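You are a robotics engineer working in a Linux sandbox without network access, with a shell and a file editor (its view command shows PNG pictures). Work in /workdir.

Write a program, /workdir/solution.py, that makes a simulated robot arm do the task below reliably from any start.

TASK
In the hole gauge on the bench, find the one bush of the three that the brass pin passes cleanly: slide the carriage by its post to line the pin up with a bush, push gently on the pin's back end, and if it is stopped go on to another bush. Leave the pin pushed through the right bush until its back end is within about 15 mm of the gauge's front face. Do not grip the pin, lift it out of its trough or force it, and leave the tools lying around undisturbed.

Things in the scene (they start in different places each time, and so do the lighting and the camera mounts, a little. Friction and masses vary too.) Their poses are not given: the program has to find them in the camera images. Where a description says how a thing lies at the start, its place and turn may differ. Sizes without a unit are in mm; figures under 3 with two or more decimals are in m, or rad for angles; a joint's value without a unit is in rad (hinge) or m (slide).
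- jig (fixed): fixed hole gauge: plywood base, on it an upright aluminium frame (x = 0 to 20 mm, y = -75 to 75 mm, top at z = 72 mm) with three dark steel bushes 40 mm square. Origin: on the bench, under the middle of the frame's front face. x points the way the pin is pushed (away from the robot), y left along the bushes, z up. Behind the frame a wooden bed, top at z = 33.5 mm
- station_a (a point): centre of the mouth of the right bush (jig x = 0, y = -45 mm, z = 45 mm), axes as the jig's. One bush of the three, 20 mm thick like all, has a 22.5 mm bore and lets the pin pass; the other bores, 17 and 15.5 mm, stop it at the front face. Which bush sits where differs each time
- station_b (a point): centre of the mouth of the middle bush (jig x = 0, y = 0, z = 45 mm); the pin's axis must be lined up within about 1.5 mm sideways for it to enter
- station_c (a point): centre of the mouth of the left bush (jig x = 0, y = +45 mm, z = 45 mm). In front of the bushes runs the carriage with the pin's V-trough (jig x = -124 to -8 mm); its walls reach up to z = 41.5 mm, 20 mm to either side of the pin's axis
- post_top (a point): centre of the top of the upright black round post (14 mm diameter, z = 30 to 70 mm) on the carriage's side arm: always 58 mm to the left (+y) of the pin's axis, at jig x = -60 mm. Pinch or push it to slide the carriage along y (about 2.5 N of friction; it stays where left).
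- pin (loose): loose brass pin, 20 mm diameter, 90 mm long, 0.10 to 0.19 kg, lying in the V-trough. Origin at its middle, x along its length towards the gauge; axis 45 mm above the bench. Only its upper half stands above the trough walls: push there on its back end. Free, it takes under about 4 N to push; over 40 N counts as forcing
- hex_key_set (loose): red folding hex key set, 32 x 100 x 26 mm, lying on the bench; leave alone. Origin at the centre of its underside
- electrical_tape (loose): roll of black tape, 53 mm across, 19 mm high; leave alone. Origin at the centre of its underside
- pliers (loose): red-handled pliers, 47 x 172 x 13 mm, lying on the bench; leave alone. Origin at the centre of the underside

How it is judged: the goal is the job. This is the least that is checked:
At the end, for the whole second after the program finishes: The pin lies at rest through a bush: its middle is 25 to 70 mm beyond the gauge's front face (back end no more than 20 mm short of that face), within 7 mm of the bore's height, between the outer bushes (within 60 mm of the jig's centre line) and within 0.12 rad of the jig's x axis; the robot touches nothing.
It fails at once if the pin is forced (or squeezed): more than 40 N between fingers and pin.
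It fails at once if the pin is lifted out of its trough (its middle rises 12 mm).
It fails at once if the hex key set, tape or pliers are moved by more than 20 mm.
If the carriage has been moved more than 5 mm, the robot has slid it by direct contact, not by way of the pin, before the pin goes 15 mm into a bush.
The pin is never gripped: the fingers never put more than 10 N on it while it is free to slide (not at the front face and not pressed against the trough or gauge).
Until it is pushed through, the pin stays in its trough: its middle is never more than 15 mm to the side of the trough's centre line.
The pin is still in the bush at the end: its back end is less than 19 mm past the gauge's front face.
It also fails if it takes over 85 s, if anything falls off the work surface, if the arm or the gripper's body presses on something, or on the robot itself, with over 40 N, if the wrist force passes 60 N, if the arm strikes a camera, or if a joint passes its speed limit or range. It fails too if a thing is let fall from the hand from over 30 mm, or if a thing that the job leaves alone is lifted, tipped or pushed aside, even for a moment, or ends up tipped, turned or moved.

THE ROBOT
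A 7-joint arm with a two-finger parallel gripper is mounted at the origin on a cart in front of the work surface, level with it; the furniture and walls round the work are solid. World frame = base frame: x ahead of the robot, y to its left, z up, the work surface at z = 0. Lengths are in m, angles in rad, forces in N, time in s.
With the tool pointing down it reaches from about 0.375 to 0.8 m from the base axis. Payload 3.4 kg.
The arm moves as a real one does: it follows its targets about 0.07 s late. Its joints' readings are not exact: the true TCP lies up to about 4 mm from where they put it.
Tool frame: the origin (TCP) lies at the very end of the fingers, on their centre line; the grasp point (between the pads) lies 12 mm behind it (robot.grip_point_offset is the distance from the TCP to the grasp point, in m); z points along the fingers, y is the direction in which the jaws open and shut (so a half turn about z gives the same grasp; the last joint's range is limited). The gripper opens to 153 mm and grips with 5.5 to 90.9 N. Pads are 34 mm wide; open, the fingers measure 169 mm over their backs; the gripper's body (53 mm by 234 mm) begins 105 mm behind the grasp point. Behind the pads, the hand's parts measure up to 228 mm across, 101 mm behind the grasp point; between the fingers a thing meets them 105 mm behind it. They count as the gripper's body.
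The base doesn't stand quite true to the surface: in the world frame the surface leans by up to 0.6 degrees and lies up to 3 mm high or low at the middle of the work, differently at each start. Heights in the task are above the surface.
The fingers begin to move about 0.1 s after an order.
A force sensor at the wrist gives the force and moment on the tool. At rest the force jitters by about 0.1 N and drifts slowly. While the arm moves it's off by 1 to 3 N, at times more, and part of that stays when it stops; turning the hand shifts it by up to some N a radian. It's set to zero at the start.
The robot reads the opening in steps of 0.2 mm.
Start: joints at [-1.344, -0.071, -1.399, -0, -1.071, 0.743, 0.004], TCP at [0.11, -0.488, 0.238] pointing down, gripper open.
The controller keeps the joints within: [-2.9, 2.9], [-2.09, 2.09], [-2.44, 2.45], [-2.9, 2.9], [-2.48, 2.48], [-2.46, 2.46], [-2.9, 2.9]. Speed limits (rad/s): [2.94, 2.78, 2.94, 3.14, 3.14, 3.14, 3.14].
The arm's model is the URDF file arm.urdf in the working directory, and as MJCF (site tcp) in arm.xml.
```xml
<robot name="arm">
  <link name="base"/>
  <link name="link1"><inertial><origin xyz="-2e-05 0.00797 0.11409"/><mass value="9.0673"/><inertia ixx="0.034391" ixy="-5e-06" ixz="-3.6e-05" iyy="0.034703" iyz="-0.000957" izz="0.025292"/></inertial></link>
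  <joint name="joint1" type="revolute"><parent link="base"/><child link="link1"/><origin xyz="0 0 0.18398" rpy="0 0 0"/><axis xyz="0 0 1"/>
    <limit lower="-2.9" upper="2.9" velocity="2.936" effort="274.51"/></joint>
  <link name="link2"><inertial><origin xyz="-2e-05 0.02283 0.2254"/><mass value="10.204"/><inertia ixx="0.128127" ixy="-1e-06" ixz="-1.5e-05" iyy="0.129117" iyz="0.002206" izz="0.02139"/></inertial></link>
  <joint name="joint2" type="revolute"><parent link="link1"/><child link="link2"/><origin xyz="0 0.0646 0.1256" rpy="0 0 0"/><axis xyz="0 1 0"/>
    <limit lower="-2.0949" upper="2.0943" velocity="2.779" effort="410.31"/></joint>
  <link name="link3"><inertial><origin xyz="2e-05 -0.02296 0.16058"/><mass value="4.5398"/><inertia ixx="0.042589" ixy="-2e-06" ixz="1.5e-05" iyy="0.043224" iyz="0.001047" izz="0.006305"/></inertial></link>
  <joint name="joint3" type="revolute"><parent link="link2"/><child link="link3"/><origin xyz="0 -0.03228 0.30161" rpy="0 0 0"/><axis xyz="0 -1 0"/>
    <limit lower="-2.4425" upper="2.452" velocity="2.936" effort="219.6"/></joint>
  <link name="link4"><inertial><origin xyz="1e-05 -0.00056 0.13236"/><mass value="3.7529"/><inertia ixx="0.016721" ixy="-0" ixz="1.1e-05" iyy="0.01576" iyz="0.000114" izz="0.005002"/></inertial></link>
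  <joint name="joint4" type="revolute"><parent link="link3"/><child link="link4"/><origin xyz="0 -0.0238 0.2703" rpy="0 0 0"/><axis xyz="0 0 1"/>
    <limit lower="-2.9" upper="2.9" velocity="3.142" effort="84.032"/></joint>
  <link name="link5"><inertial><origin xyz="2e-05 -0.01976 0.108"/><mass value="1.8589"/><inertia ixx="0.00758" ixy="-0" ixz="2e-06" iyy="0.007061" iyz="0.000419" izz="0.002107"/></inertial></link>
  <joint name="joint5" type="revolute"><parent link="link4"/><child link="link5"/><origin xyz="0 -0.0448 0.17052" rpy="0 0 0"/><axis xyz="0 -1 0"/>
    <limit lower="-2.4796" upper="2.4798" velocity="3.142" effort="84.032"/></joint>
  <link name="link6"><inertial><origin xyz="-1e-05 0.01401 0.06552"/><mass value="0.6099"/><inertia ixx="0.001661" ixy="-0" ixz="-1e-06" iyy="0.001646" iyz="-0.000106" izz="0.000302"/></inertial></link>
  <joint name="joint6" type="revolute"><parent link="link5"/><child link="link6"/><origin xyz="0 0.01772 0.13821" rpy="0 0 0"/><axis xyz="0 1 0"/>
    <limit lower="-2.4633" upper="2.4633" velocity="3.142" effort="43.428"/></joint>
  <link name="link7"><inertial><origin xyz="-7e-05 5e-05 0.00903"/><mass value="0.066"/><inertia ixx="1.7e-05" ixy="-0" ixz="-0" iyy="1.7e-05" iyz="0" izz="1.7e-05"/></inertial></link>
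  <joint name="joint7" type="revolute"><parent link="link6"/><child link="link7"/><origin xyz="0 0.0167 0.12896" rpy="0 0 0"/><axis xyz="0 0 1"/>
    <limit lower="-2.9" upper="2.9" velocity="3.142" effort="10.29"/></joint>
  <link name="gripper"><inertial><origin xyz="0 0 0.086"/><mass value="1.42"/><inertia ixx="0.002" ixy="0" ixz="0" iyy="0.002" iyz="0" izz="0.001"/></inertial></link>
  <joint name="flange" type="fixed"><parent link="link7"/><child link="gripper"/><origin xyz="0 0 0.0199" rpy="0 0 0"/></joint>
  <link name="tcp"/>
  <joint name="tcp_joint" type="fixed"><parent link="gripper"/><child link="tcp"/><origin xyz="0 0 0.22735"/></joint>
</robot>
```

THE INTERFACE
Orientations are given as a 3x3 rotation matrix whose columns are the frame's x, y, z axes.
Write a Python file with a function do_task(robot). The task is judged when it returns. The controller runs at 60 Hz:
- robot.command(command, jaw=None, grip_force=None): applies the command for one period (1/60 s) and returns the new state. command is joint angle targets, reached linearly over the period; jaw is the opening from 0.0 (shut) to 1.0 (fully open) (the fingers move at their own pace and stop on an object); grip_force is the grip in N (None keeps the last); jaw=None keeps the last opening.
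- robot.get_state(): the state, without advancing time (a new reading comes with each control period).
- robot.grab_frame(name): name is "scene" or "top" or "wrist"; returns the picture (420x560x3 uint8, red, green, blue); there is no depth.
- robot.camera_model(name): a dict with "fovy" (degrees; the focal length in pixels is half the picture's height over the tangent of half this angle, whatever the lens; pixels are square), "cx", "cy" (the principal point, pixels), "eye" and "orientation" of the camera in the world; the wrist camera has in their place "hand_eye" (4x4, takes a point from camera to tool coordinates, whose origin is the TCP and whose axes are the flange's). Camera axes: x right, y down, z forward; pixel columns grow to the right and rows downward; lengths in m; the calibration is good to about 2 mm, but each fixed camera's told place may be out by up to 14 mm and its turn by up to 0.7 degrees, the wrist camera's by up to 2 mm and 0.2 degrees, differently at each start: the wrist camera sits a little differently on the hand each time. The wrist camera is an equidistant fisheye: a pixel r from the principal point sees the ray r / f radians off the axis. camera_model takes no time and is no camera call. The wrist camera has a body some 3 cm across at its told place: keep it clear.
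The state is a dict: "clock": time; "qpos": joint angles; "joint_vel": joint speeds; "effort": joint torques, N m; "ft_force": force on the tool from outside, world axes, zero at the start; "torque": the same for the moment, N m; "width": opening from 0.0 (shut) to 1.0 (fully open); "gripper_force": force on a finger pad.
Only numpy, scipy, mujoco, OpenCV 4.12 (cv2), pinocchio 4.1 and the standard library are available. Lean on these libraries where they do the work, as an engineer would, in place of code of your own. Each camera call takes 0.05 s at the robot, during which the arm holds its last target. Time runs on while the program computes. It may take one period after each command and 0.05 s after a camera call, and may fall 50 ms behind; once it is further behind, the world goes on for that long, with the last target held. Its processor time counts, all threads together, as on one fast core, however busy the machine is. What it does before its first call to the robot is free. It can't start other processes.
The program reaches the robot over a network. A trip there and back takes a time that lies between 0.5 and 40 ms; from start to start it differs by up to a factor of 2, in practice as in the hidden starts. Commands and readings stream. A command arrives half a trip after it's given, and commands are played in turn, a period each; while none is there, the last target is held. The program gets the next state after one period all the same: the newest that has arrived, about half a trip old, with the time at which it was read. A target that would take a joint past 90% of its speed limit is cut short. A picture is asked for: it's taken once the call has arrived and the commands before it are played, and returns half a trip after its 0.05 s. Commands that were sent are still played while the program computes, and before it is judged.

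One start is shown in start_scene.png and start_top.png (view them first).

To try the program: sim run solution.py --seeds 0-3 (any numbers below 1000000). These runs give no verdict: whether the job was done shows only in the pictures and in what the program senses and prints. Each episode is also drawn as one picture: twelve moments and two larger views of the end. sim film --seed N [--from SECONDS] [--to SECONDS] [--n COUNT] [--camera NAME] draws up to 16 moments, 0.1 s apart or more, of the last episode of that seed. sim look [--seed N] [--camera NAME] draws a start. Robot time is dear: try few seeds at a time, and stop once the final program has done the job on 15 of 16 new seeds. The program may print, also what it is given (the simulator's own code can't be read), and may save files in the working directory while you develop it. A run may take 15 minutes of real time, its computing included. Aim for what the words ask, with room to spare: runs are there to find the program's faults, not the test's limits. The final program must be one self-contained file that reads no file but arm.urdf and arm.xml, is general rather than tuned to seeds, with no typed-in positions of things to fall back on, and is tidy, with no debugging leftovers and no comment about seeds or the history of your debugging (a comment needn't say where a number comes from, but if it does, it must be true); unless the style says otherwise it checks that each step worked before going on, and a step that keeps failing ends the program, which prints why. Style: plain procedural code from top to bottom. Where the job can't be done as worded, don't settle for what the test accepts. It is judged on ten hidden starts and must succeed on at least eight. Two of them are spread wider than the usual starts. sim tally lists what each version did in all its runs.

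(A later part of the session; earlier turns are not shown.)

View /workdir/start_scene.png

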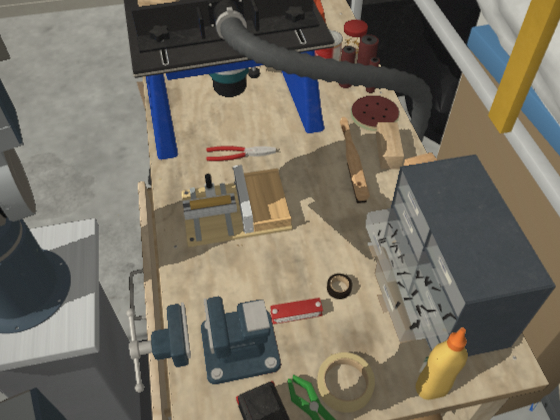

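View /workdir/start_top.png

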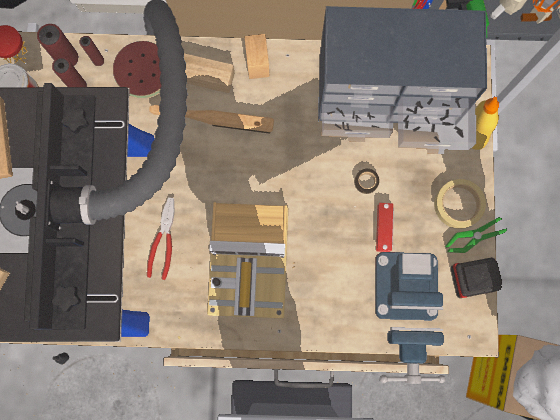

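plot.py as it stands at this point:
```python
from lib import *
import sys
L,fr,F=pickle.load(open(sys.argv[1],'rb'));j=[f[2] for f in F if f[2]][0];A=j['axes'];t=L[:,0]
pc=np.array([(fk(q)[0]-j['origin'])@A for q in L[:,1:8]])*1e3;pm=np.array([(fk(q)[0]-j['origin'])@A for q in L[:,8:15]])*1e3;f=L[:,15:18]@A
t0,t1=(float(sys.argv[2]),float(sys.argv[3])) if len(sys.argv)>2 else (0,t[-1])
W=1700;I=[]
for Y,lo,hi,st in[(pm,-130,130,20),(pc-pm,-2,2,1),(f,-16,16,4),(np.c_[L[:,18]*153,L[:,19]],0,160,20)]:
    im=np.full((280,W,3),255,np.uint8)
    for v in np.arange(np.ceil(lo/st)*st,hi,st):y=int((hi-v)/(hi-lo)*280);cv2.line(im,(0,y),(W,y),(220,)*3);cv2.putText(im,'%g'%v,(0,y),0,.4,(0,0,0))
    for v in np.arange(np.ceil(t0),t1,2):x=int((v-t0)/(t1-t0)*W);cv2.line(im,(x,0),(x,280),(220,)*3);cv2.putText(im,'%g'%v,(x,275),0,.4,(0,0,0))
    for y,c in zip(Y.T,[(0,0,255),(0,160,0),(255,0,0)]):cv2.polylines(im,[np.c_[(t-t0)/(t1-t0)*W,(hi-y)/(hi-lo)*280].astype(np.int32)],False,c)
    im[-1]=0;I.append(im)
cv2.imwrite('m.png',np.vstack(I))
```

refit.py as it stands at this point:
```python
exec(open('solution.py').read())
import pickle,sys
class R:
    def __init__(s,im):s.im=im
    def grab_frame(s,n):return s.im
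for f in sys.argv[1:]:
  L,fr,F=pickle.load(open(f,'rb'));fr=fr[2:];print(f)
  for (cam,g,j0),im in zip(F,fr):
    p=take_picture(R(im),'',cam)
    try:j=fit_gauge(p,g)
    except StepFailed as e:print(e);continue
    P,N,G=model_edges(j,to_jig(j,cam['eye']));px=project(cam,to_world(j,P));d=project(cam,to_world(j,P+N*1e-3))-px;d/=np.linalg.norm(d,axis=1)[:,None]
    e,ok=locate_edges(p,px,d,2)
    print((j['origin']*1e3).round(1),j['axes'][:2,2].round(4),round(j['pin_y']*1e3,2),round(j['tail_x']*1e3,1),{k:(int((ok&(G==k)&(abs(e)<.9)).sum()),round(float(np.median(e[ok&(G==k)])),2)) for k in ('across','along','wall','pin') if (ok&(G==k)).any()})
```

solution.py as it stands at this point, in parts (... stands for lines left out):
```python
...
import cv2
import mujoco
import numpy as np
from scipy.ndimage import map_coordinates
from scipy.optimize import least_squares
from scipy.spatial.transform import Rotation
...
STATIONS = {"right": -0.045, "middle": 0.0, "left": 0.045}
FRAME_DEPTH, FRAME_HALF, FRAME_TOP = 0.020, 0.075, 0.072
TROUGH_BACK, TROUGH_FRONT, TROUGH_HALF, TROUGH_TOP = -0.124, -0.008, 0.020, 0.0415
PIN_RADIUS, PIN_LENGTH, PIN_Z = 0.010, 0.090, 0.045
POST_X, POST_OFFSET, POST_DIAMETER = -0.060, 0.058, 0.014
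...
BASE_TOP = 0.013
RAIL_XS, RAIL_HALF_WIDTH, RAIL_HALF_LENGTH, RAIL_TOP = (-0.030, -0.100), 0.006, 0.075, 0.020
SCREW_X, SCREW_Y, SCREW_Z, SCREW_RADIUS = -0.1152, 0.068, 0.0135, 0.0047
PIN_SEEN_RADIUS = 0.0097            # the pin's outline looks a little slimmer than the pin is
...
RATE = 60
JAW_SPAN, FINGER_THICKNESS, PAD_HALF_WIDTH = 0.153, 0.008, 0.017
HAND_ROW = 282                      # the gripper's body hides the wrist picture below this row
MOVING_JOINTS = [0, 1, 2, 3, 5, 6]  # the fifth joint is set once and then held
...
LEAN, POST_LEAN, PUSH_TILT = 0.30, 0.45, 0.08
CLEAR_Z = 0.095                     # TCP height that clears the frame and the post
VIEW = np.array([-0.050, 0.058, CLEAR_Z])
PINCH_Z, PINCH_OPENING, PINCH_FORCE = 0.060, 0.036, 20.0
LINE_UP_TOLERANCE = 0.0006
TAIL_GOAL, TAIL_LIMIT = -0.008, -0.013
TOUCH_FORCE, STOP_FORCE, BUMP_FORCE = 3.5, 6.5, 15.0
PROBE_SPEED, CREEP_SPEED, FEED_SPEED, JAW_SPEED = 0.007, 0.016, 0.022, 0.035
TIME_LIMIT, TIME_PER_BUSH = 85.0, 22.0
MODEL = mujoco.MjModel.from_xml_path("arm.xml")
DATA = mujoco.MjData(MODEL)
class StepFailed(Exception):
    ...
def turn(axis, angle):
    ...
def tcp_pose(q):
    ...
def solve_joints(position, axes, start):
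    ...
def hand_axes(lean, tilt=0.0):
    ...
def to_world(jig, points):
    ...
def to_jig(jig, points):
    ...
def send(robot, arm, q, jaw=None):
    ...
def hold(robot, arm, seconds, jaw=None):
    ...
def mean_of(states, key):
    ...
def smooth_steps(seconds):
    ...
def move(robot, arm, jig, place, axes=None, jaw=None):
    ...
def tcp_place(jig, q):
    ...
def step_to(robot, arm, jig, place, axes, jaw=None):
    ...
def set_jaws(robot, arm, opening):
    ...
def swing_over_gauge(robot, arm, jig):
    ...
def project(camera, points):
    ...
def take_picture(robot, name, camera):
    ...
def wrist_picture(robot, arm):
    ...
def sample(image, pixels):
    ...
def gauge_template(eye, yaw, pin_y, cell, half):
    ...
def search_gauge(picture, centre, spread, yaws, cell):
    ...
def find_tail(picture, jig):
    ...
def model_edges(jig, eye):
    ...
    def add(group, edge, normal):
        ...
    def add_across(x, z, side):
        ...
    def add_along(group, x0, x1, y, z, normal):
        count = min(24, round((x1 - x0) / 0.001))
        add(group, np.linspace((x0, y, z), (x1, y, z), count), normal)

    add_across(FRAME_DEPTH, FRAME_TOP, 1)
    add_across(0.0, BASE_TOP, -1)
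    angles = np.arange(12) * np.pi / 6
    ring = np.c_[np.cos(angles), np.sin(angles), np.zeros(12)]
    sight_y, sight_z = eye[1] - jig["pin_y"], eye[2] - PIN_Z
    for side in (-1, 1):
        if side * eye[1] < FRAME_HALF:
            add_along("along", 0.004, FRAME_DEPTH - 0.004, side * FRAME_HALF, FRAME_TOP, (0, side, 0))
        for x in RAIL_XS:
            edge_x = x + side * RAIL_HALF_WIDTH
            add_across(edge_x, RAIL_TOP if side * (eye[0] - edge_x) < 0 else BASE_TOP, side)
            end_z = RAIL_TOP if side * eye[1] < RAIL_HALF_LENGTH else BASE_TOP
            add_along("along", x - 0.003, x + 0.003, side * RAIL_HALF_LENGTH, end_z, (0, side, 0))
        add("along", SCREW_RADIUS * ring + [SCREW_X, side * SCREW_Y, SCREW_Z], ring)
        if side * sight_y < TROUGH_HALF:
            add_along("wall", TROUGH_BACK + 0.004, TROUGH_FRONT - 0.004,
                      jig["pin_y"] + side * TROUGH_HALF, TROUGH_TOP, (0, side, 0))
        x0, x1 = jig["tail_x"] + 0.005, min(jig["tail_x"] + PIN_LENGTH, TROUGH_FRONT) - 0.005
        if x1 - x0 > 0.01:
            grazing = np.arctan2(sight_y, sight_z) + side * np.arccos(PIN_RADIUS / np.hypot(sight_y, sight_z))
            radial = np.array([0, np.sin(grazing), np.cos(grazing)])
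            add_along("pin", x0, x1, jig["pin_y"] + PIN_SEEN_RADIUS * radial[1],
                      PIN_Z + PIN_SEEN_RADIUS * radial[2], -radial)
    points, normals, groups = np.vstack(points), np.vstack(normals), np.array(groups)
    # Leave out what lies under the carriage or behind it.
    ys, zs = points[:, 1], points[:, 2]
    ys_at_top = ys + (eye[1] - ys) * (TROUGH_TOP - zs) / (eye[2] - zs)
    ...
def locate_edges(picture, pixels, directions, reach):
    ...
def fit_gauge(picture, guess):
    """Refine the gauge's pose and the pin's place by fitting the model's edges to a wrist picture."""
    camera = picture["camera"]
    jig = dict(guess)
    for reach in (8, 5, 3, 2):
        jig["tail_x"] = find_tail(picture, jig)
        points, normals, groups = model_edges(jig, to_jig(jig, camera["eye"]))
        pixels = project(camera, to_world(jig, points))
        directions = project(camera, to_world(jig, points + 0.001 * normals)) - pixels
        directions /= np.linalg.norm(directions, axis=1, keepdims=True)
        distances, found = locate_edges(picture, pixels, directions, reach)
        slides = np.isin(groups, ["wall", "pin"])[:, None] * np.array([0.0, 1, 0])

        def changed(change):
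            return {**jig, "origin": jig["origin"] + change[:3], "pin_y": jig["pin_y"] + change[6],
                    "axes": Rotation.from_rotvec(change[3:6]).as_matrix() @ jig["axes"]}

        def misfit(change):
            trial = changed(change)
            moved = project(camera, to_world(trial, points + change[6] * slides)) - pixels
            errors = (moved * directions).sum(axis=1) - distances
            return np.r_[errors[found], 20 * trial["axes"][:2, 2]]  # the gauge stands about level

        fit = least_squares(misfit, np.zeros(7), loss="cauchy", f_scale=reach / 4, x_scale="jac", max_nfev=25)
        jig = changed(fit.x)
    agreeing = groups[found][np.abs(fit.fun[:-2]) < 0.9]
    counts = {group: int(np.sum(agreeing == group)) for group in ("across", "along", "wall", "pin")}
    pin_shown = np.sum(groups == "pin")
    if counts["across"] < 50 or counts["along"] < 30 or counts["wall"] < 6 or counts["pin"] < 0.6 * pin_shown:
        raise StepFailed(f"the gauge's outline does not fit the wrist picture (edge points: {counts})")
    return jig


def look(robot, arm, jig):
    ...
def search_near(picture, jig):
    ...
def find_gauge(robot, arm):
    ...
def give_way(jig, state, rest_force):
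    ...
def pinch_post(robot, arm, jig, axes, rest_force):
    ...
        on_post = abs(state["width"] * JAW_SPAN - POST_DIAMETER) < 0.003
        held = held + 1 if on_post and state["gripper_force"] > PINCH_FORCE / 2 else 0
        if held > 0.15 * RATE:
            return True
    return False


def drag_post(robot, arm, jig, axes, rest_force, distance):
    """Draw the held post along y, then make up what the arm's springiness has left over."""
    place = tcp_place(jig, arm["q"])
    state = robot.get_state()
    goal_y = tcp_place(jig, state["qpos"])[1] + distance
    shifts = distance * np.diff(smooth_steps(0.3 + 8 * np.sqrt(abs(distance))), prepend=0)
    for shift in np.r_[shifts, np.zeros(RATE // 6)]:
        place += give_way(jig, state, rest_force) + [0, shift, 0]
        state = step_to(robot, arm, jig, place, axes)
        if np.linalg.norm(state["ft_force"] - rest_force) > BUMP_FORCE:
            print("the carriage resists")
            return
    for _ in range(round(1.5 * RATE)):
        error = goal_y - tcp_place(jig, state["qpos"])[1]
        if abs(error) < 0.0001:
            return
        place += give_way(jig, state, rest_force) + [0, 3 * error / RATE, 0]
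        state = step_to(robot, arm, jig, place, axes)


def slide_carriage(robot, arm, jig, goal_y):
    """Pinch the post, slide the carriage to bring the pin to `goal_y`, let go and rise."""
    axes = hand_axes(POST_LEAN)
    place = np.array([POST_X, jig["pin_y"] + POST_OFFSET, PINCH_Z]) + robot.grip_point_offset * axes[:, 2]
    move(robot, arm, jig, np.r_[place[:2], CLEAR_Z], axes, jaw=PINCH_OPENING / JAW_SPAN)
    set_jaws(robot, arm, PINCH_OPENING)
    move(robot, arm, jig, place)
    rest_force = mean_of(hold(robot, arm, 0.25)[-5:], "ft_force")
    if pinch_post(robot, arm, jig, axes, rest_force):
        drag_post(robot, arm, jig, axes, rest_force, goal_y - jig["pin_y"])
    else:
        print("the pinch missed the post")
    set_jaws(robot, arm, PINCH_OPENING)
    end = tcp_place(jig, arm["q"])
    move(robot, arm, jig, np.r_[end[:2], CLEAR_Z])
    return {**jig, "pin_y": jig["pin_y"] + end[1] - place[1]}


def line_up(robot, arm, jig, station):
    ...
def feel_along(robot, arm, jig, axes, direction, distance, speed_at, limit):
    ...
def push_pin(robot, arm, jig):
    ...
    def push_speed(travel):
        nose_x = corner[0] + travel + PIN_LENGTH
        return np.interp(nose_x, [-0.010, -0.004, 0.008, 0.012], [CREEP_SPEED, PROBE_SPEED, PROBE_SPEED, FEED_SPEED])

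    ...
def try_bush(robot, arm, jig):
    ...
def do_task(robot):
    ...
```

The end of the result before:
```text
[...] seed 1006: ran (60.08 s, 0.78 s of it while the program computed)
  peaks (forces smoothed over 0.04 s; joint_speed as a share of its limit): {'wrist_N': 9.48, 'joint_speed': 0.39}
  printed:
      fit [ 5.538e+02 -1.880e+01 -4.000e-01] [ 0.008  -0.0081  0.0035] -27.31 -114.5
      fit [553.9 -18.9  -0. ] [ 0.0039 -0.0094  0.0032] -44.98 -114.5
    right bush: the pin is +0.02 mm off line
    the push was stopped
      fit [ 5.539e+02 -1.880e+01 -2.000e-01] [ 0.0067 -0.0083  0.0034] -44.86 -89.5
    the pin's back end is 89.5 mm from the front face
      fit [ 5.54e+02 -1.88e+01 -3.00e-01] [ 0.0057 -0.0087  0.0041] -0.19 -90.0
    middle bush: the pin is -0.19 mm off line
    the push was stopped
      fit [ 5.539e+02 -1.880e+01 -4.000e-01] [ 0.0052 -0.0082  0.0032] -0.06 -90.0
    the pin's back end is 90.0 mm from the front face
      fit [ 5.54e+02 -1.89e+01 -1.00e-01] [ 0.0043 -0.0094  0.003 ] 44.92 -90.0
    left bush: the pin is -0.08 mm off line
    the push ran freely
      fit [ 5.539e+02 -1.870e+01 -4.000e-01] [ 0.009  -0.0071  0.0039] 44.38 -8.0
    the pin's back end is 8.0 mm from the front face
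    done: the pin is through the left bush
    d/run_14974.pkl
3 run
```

```bash
cd /workdir; python3 plot.py d/run_48509.pkl 6 42; python3 refit.py d/run_48509.pkl d/run_3050.pkl
```

View /workdir/m.png

```text
d/run_48509.pkl
[ 5.89e+02  7.54e+01 -1.00e-01] [ 0.0032 -0.0136] -26.06 -103.5 {'across': (95, -0.05), 'along': (72, 0.01), 'wall': (16, 0.01), 'pin': (48, -0.01)}
[589.   75.3   0. ] [ 0.003  -0.0081] -45.56 -103.5 {'across': (97, -0.06), 'along': (65, -0.04), 'wall': (15, -0.05), 'pin': (48, -0.11)}
[589.   75.2   0. ] [ 0.0034 -0.0088] -45.44 -89.5 {'across': (97, -0.08), 'along': (65, -0.03), 'wall': (15, 0.08), 'pin': (48, -0.1)}
[589.   75.5  -0. ] [ 0.0033 -0.0104] -1.04 -89.5 {'across': (96, -0.01), 'along': (72, 0.03), 'wall': (16, -0.25), 'pin': (48, 0.33)}
[ 5.891e+02  7.540e+01 -1.000e-01] [ 0.0033 -0.0099] -0.04 -89.5 {'across': (93, 0.02), 'along': (72, 0.04), 'wall': (16, -0.17), 'pin': (48, 0.22)}
[ 5.89e+02  7.54e+01 -3.00e-01] [ 0.004  -0.0104] 0.04 -89.5 {'across': (92, -0.02), 'along': (72, -0.01), 'wall': (16, -0.21), 'pin': (48, 0.29)}
[5.892e+02 7.520e+01 2.000e-01] [ 0.0001 -0.006 ] 44.81 -90.0 {'across': (104, -0.0), 'along': (48, -0.01), 'wall': (19, -0.21), 'pin': (48, 0.14)}
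[589.1  75.3   0. ] [ 0.0029 -0.01  ] 44.47 -9.5 {'across': (104, -0.01), 'along': (48, 0.0), 'wall': (19, 0.02)}
d/run_3050.pkl
[6.414e+02 6.230e+01 6.000e-01] [-0.0011 -0.005 ] 17.5 -120.0 {'across': (91, -0.17), 'along': (71, -0.02), 'wall': (16, -0.35), 'pin': (48, -0.05)}
[6.414e+02 6.240e+01 6.000e-01] [-0.0008 -0.0047] -0.21 -120.0 {'across': (93, -0.11), 'along': (70, -0.03), 'wall': (16, -0.23), 'pin': (48, 0.08)}
[6.413e+02 6.250e+01 6.000e-01] [-0.0007 -0.0063] -0.07 -90.0 {'across': (93, -0.13), 'along': (72, 0.0), 'wall': (16, -0.44), 'pin': (48, 0.02)}
[6.414e+02 6.250e+01 6.000e-01] [-0.0008 -0.0067] 44.72 -90.0 {'across': (104, -0.13), 'along': (48, -0.02), 'wall': (8, -1.03), 'pin': (48, -0.21)}
[6.413e+02 6.250e+01 5.000e-01] [ 0.0005 -0.0062] 43.72 -9.0 {'across': (104, -0.16), 'along': (48, -0.02), 'wall': (20, -0.0)}
```

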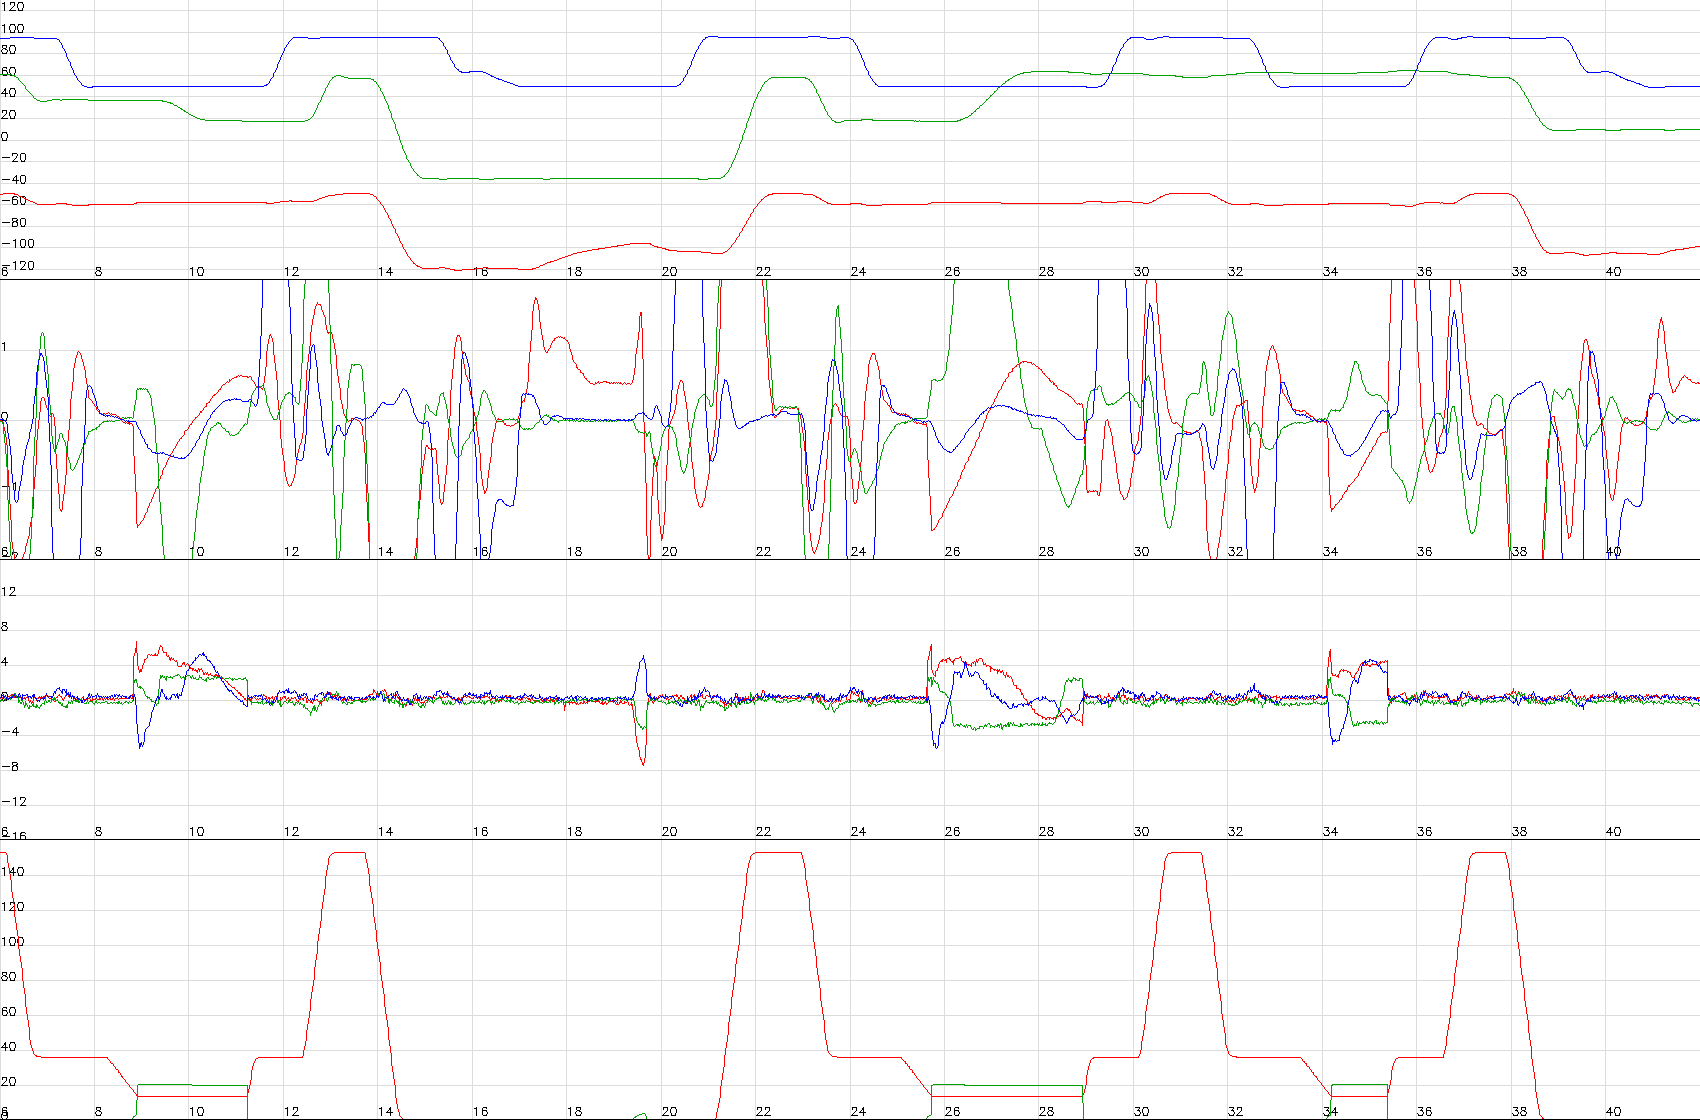

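```bash
cd /workdir; python3 - <<'E'
s=open('solution.py').read()
def rep(a,b):
    global s
    assert s.count(a)==1,a
    s=s.replace(a,b)
rep('''def drag_post(robot, arm, jig, axes, rest_force, distance):
    """Draw the held post along y, then make up what the arm's springiness has left over."""
    place = tcp_place(jig, arm["q"])
    state = robot.get_state()
    goal_y = tcp_place(jig, state["qpos"])[1] + distance
''','''def drag_post(robot, arm, jig, axes, rest_force, goal_y):
    """Draw the held post along until the TCP is at `goal_y`, making up for the arm's springiness."""
    place = tcp_place(jig, arm["q"])
    distance = goal_y - place[1]
''')
rep('''    rest_force = mean_of(hold(robot, arm, 0.25)[-5:], "ft_force")
    if pinch_post(robot, arm, jig, axes, rest_force):
        drag_post(robot, arm, jig, axes, rest_force, goal_y - jig["pin_y"])
''','''    rest_force = mean_of(hold(robot, arm, 0.25)[-5:], "ft_force")
    if pinch_post(robot, arm, jig, axes, rest_force):
        drag_post(robot, arm, jig, axes, rest_force, place[1] + goal_y - jig["pin_y"])
''')
rep('''        if side * sight_y < TROUGH_HALF:
            add_along("wall", TROUGH_BACK + 0.004, TROUGH_FRONT - 0.004,
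                      jig["pin_y"] + side * TROUGH_HALF, TROUGH_TOP, (0, side, 0))
''','')
rep('''PIN_Z + PIN_SEEN_RADIUS * radial[2], -radial)
''','''PIN_Z + PIN_SEEN_RADIUS * radial[2], -radial)
        elif side * sight_y < TROUGH_HALF:  # the pin has left the trough: follow the trough's walls
            add_along("wall", TROUGH_BACK + 0.004, TROUGH_FRONT - 0.004,
                      jig["pin_y"] + side * TROUGH_HALF, TROUGH_TOP, (0, side, 0))
''')
rep('''    pin_shown = np.sum(groups == "pin")
    if counts["across"] < 50 or counts["along"] < 30 or counts["wall"] < 6 or counts["pin"] < 0.6 * pin_shown:''','''    if counts["across"] < 50 or counts["along"] < 30 or counts["pin"] < 0.6 * np.sum(groups == "pin"):''')
rep('''("across", "along", "wall", "pin")}''','''("across", "along", "pin")}''')
rep('''        return np.interp(nose_x, [-0.010, -0.004, 0.008, 0.012], [CREEP''','''        return np.interp(nose_x, [-0.010, -0.004, 0.008, 0.012],
                         [CREEP''')
open('solution.py','w').write(s)
E
python3 refit.py d/run* | cut -c1-150; sim run solution.py --seeds 2000-2007 | grep -v drawn
```

```text
d/run_14974.pkl
[ 5.538e+02 -1.880e+01 -4.000e-01] [-0.008 -0.008] -27.31 -114.5 {'across': (96, -0.06), 'along': (71, -0.05), 'pin': (48, 0.04)}
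[553.9 -18.9   0. ] [-0.0094 -0.0037] -44.98 -114.5 {'across': (98, -0.09), 'along': (67, -0.08), 'pin': (48, -0.06)}
[ 5.539e+02 -1.880e+01 -2.000e-01] [-0.0082 -0.0066] -44.88 -89.5 {'across': (97, -0.07), 'along': (64, -0.07), 'pin': (48, -0.01)}
[ 5.54e+02 -1.88e+01 -3.00e-01] [-0.0085 -0.006 ] -0.13 -90.0 {'across': (93, -0.08), 'along': (71, -0.01), 'pin': (48, 0.18)}
[ 5.539e+02 -1.880e+01 -4.000e-01] [-0.0083 -0.0054] -0.03 -90.0 {'across': (94, -0.08), 'along': (72, -0.02), 'pin': (48, 0.19)}
[ 5.539e+02 -1.880e+01 -3.000e-01] [-0.0077 -0.0073] 44.96 -90.0 {'across': (104, -0.09), 'along': (48, -0.08), 'pin': (48, -0.13)}
[ 5.539e+02 -1.870e+01 -4.000e-01] [-0.0071 -0.009 ] 44.38 -8.0 {'across': (104, -0.06), 'along': (47, -0.07), 'wall': (19, 0.01)}
d/run_3050.pkl
[6.414e+02 6.230e+01 5.000e-01] [-0.0009 -0.006 ] 17.58 -120.0 {'across': (92, -0.17), 'along': (69, -0.03), 'pin': (48, -0.1)}
[6.414e+02 6.250e+01 6.000e-01] [-0.0006 -0.0052] -0.15 -120.0 {'across': (93, -0.11), 'along': (71, -0.04), 'pin': (48, 0.07)}
[6.413e+02 6.250e+01 6.000e-01] [-0.0004 -0.0069] 0.01 -90.0 {'across': (93, -0.14), 'along': (72, -0.0), 'pin': (48, -0.01)}
[6.413e+02 6.250e+01 6.000e-01] [ 0.0004 -0.0082] 44.81 -90.0 {'across': (104, -0.15), 'along': (48, -0.04), 'pin': (48, -0.25)}
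[6.413e+02 6.250e+01 5.000e-01] [ 0.0005 -0.0062] 43.72 -9.0 {'across': (104, -0.16), 'along': (48, -0.02), 'wall': (20, -0.0)}
d/run_46433.pkl
[6.684e+02 1.184e+02 6.000e-01] [ 0.0077 -0.002 ] -14.39 -111.5 {'across': (93, -0.1), 'along': (70, 0.05), 'pin': (48, 0.31)}
[6.683e+02 1.184e+02 5.000e-01] [ 0.0085 -0.0022] 0.21 -111.5 {'across': (93, -0.1), 'along': (71, 0.0), 'pin': (47, 0.32)}
[6.682e+02 1.185e+02 2.000e-01] [ 0.0091 -0.0017] 0.17 -90.0 {'across': (93, -0.09), 'along': (71, 0.02), 'pin': (47, 0.45)}
[6.683e+02 1.184e+02 5.000e-01] [ 0.0087 -0.0012] -44.96 -89.5 {'across': (99, -0.12), 'along': (67, 0.01), 'pin': (48, 0.15)}
[6.683e+02 1.185e+02 3.000e-01] [ 0.0097 -0.0033] -44.83 -8.0 {'across': (99, -0.12), 'along': (67, -0.04), 'wall': (15, 0.01)}
d/run_48509.pkl
[ 5.89e+02  7.54e+01 -1.00e-01] [ 0.0032 -0.0136] -26.06 -103.5 {'across': (95, -0.05), 'along': (72, 0.01), 'pin': (48, -0.01)}
[5.89e+02 7.53e+01 1.00e-01] [ 0.003 -0.008] -45.55 -103.5 {'across': (97, -0.06), 'along': (65, -0.04), 'pin': (48, -0.12)}
[589.   75.2   0. ] [ 0.0034 -0.0085] -45.46 -89.5 {'across': (97, -0.09), 'along': (65, -0.01), 'pin': (48, -0.1)}
[ 5.89e+02  7.55e+01 -1.00e-01] [ 0.0035 -0.0106] -0.94 -89.5 {'across': (96, -0.02), 'along': (72, 0.01), 'pin': (48, 0.29)}
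[ 5.891e+02  7.540e+01 -1.000e-01] [ 0.0035 -0.0101] -0.0 -89.5 {'across': (93, 0.01), 'along': (72, 0.04), 'pin': (48, 0.18)}
[ 5.89e+02  7.54e+01 -3.00e-01] [ 0.0043 -0.0107] 0.14 -89.5 {'across': (92, -0.04), 'along': (72, -0.02), 'pin': (48, 0.27)}
[5.892e+02 7.520e+01 1.000e-01] [ 0.0015 -0.0078] 44.88 -90.0 {'across': (104, -0.01), 'along': (48, 0.0), 'pin': (48, 0.21)}
[589.1  75.3   0. ] [ 0.0029 -0.01  ] 44.47 -9.5 {'across': (104, -0.01), 'along': (48, 0.0), 'wall': (19, 0.02)}
seed 2000: stopped at 9.62 s: the program stopped with an error, or used up its computing time (9.62 s, 1.25 s of it while the program computed)
  peaks (forces smoothed over 0.04 s; joint_speed as a share of its limit): {'wrist_N': 2.41, 'joint_speed': 0.41}
  printed:
    Traceback (most recent call last):
      File "/workdir/solution.py", line 535, in do_task
        jig = line_up(robot, arm, jig, station)
      File "/workdir/solution.py", line 459, in line_up
        jig = look(robot, arm, slide_carriage(robot, arm, jig, STATIONS[station]))
                               ~~~~~~~~~~~~~~^^^^^^^^^^^^^^^^^^^^^^^^^^^^^^^^^^^^
      File "/workdir/solution.py", line 447, in slide_carriage
        drag_post(robot, arm, jig, axes, rest_force, place[1] + goal_y - jig["pin_y"])
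        ~~~~~~~~~^^^^^^^^^^^^^^^^^^^^^^^^^^^^^^^^^^^^^^^^^^^^^^^^^^^^^^^^^^^^^^^^^^^^^
      File "/workdir/solution.py", line 425, in drag_post
        place += give_way(jig, state, rest_force) + [0, shift, 0]
                               ^^^^^
    UnboundLocalError: cannot access local variable 'state' where it is not associated with a value
seed 2001: stopped at 9.00 s: the program stopped with an error, or used up its computing time (9.0 s, 0.58 s of it while the program computed)
  peaks (forces smoothed over 0.04 s; joint_speed as a share of its limit): {'wrist_N': 5.65, 'joint_speed': 0.41}
  printed:
    Traceback (most recent call last):
      File "/workdir/solution.py", line 535, in do_task
        jig = line_up(robot, arm, jig, station)
      File "/workdir/solution.py", line 459, in line_up
        jig = look(robot, arm, slide_carriage(robot, arm, jig, STATIONS[station]))
                               ~~~~~~~~~~~~~~^^^^^^^^^^^^^^^^^^^^^^^^^^^^^^^^^^^^
      File "/workdir/solution.py", line 447, in slide_carriage
        drag_post(robot, arm, jig, axes, rest_force, place[1] + goal_y - jig["pin_y"])
        ~~~~~~~~~^^^^^^^^^^^^^^^^^^^^^^^^^^^^^^^^^^^^^^^^^^^^^^^^^^^^^^^^^^^^^^^^^^^^^
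      File "/workdir/solution.py", line 425, in drag_post
        place += give_way(jig, state, rest_force) + [0, shift, 0]
                               ^^^^^
    UnboundLocalError: cannot access local variable 'state' where it is not associated with a value
seed 2002: stopped at 9.36 s: the program stopped with an error, or used up its computing time (9.36 s, 0.62 s of it while the program computed)
  peaks (forces smoothed over 0.04 s; joint_speed as a share of its limit): {'wrist_N': 1.36, 'joint_speed': 0.42}
  printed:
    Traceback (most recent call last):
      File "/workdir/solution.py", line 535, in do_task
        jig = line_up(robot, arm, jig, station)
      File "/workdir/solution.py", line 459, in line_up
        jig = look(robot, arm, slide_carriage(robot, arm, jig, STATIONS[station]))
                               ~~~~~~~~~~~~~~^^^^^^^^^^^^^^^^^^^^^^^^^^^^^^^^^^^^
      File "/workdir/solution.py", line 447, in slide_carriage
        drag_post(robot, arm, jig, axes, rest_force, place[1] + goal_y - jig["pin_y"])
        ~~~~~~~~~^^^^^^^^^^^^^^^^^^^^^^^^^^^^^^^^^^^^^^^^^^^^^^^^^^^^^^^^^^^^^^^^^^^^^
      File "/workdir/solution.py", line 425, in drag_post
        place += give_way(jig, state, rest_force) + [0, shift, 0]
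                               ^^^^^
    UnboundLocalError: cannot access local variable 'state' where it is not associated with a value
seed 2003: stopped at 9.24 s: the program stopped with an error, or used up its computing time (9.24 s, 0.93 s of it while the program computed)
  peaks (forces smoothed over 0.04 s; joint_speed as a share of its limit): {'wrist_N': 6.4, 'joint_speed': 0.38}
  printed:
    Traceback (most recent call last):
      File "/workdir/solution.py", line 535, in do_task
        jig = line_up(robot, arm, jig, station)
      File "/workdir/solution.py", line 459, in line_up
        jig = look(robot, arm, slide_carriage(robot, arm, jig, STATIONS[station]))
                               ~~~~~~~~~~~~~~^^^^^^^^^^^^^^^^^^^^^^^^^^^^^^^^^^^^
      File "/workdir/solution.py", line 447, in slide_carriage
        drag_post(robot, arm, jig, axes, rest_force, place[1] + goal_y - jig["pin_y"])
        ~~~~~~~~~^^^^^^^^^^^^^^^^^^^^^^^^^^^^^^^^^^^^^^^^^^^^^^^^^^^^^^^^^^^^^^^^^^^^^
      File "/workdir/solution.py", line 425, in drag_post
        place += give_way(jig, state, rest_force) + [0, shift, 0]
                               ^^^^^
    UnboundLocalError: cannot access local variable 'state' where it is not associated with a value
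seed 2004: stopped at 8.92 s: the program stopped with an error, or used up its computing time (8.92 s, 0.62 s of it while the program computed)
  peaks (forces smoothed over 0.04 s; joint_speed as a share of its limit): {'wrist_N': 5.38, 'joint_speed': 0.4}
  printed:
    Traceback (most recent call last):
      File "/workdir/solution.py", line 535, in do_task
        jig = line_up(robot, arm, jig, station)
      File "/workdir/solution.py", line 459, in line_up
        jig = look(robot, arm, slide_carriage(robot, arm, jig, STATIONS[station]))
                               ~~~~~~~~~~~~~~^^^^^^^^^^^^^^^^^^^^^^^^^^^^^^^^^^^^
      File "/workdir/solution.py", line 447, in slide_carriage
        drag_post(robot, arm, jig, axes, rest_force, place[1] + goal_y - jig["pin_y"])
        ~~~~~~~~~^^^^^^^^^^^^^^^^^^^^^^^^^^^^^^^^^^^^^^^^^^^^^^^^^^^^^^^^^^^^^^^^^^^^^
      File "/workdir/solution.py", line 425, in drag_post
        place += give_way(jig, state, rest_force) + [0, shift, 0]
                               ^^^^^
    UnboundLocalError: cannot access local variable 'state' where it is not associated with a value
seed 2005: stopped at 8.91 s: the program stopped with an error, or used up its computing time (8.91 s, 0.64 s of it while the program computed)
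  peaks (forces smoothed over 0.04 s; joint_speed as a share of its limit): {'wrist_N': 6.61, 'joint_speed': 0.38}
  printed:
    Traceback (most recent call last):
      File "/workdir/solution.py", line 535, in do_task
        jig = line_up(robot, arm, jig, station)
      File "/workdir/solution.py", line 459, in line_up
        jig = look(robot, arm, slide_carriage(robot, arm, jig, STATIONS[station]))
                               ~~~~~~~~~~~~~~^^^^^^^^^^^^^^^^^^^^^^^^^^^^^^^^^^^^
      File "/workdir/solution.py", line 447, in slide_carriage
        drag_post(robot, arm, jig, axes, rest_force, place[1] + goal_y - jig["pin_y"])
        ~~~~~~~~~^^^^^^^^^^^^^^^^^^^^^^^^^^^^^^^^^^^^^^^^^^^^^^^^^^^^^^^^^^^^^^^^^^^^^
      File "/workdir/solution.py", line 425, in drag_post
        place += give_way(jig, state, rest_force) + [0, shift, 0]
                               ^^^^^
    UnboundLocalError: cannot access local variable 'state' where it is not associated with a value
seed 2006: stopped at 9.02 s: the program stopped with an error, or used up its computing time (9.02 s, 0.72 s of it while the program computed)
  peaks (forces smoothed over 0.04 s; joint_speed as a share of its limit): {'wrist_N': 5.85, 'joint_speed': 0.41}
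  printed:
    Traceback (most recent call last):
      File "/workdir/solution.py", line 535, in do_task
        jig = line_up(robot, arm, jig, station)
      File "/workdir/solution.py", line 459, in line_up
        jig = look(robot, arm, slide_carriage(robot, arm, jig, STATIONS[station]))
                               ~~~~~~~~~~~~~~^^^^^^^^^^^^^^^^^^^^^^^^^^^^^^^^^^^^
      File "/workdir/solution.py", line 447, in slide_carriage
        drag_post(robot, arm, jig, axes, rest_force, place[1] + goal_y - jig["pin_y"])
        ~~~~~~~~~^^^^^^^^^^^^^^^^^^^^^^^^^^^^^^^^^^^^^^^^^^^^^^^^^^^^^^^^^^^^^^^^^^^^^
      File "/workdir/solution.py", line 425, in drag_post
        place += give_way(jig, state, rest_force) + [0, shift, 0]
                               ^^^^^
    UnboundLocalError: cannot access local variable 'state' where it is not associated with a value
seed 2007: stopped at 8.92 s: the program stopped with an error, or used up its computing time (8.92 s, 0.64 s of it while the program computed)
  peaks (forces smoothed over 0.04 s; joint_speed as a share of its limit): {'wrist_N': 4.59, 'joint_speed': 0.39}
  printed:
    Traceback (most recent call last):
      File "/workdir/solution.py", line 535, in do_task
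        jig = line_up(robot, arm, jig, station)
      File "/workdir/solution.py", line 459, in line_up
        jig = look(robot, arm, slide_carriage(robot, arm, jig, STATIONS[station]))
                               ~~~~~~~~~~~~~~^^^^^^^^^^^^^^^^^^^^^^^^^^^^^^^^^^^^
      File "/workdir/solution.py", line 447, in slide_carriage
        drag_post(robot, arm, jig, axes, rest_force, place[1] + goal_y - jig["pin_y"])
        ~~~~~~~~~^^^^^^^^^^^^^^^^^^^^^^^^^^^^^^^^^^^^^^^^^^^^^^^^^^^^^^^^^^^^^^^^^^^^^
      File "/workdir/solution.py", line 425, in drag_post
        place += give_way(jig, state, rest_force) + [0, shift, 0]
                               ^^^^^
    UnboundLocalError: cannot access local variable 'state' where it is not associated with a value
8 run
```

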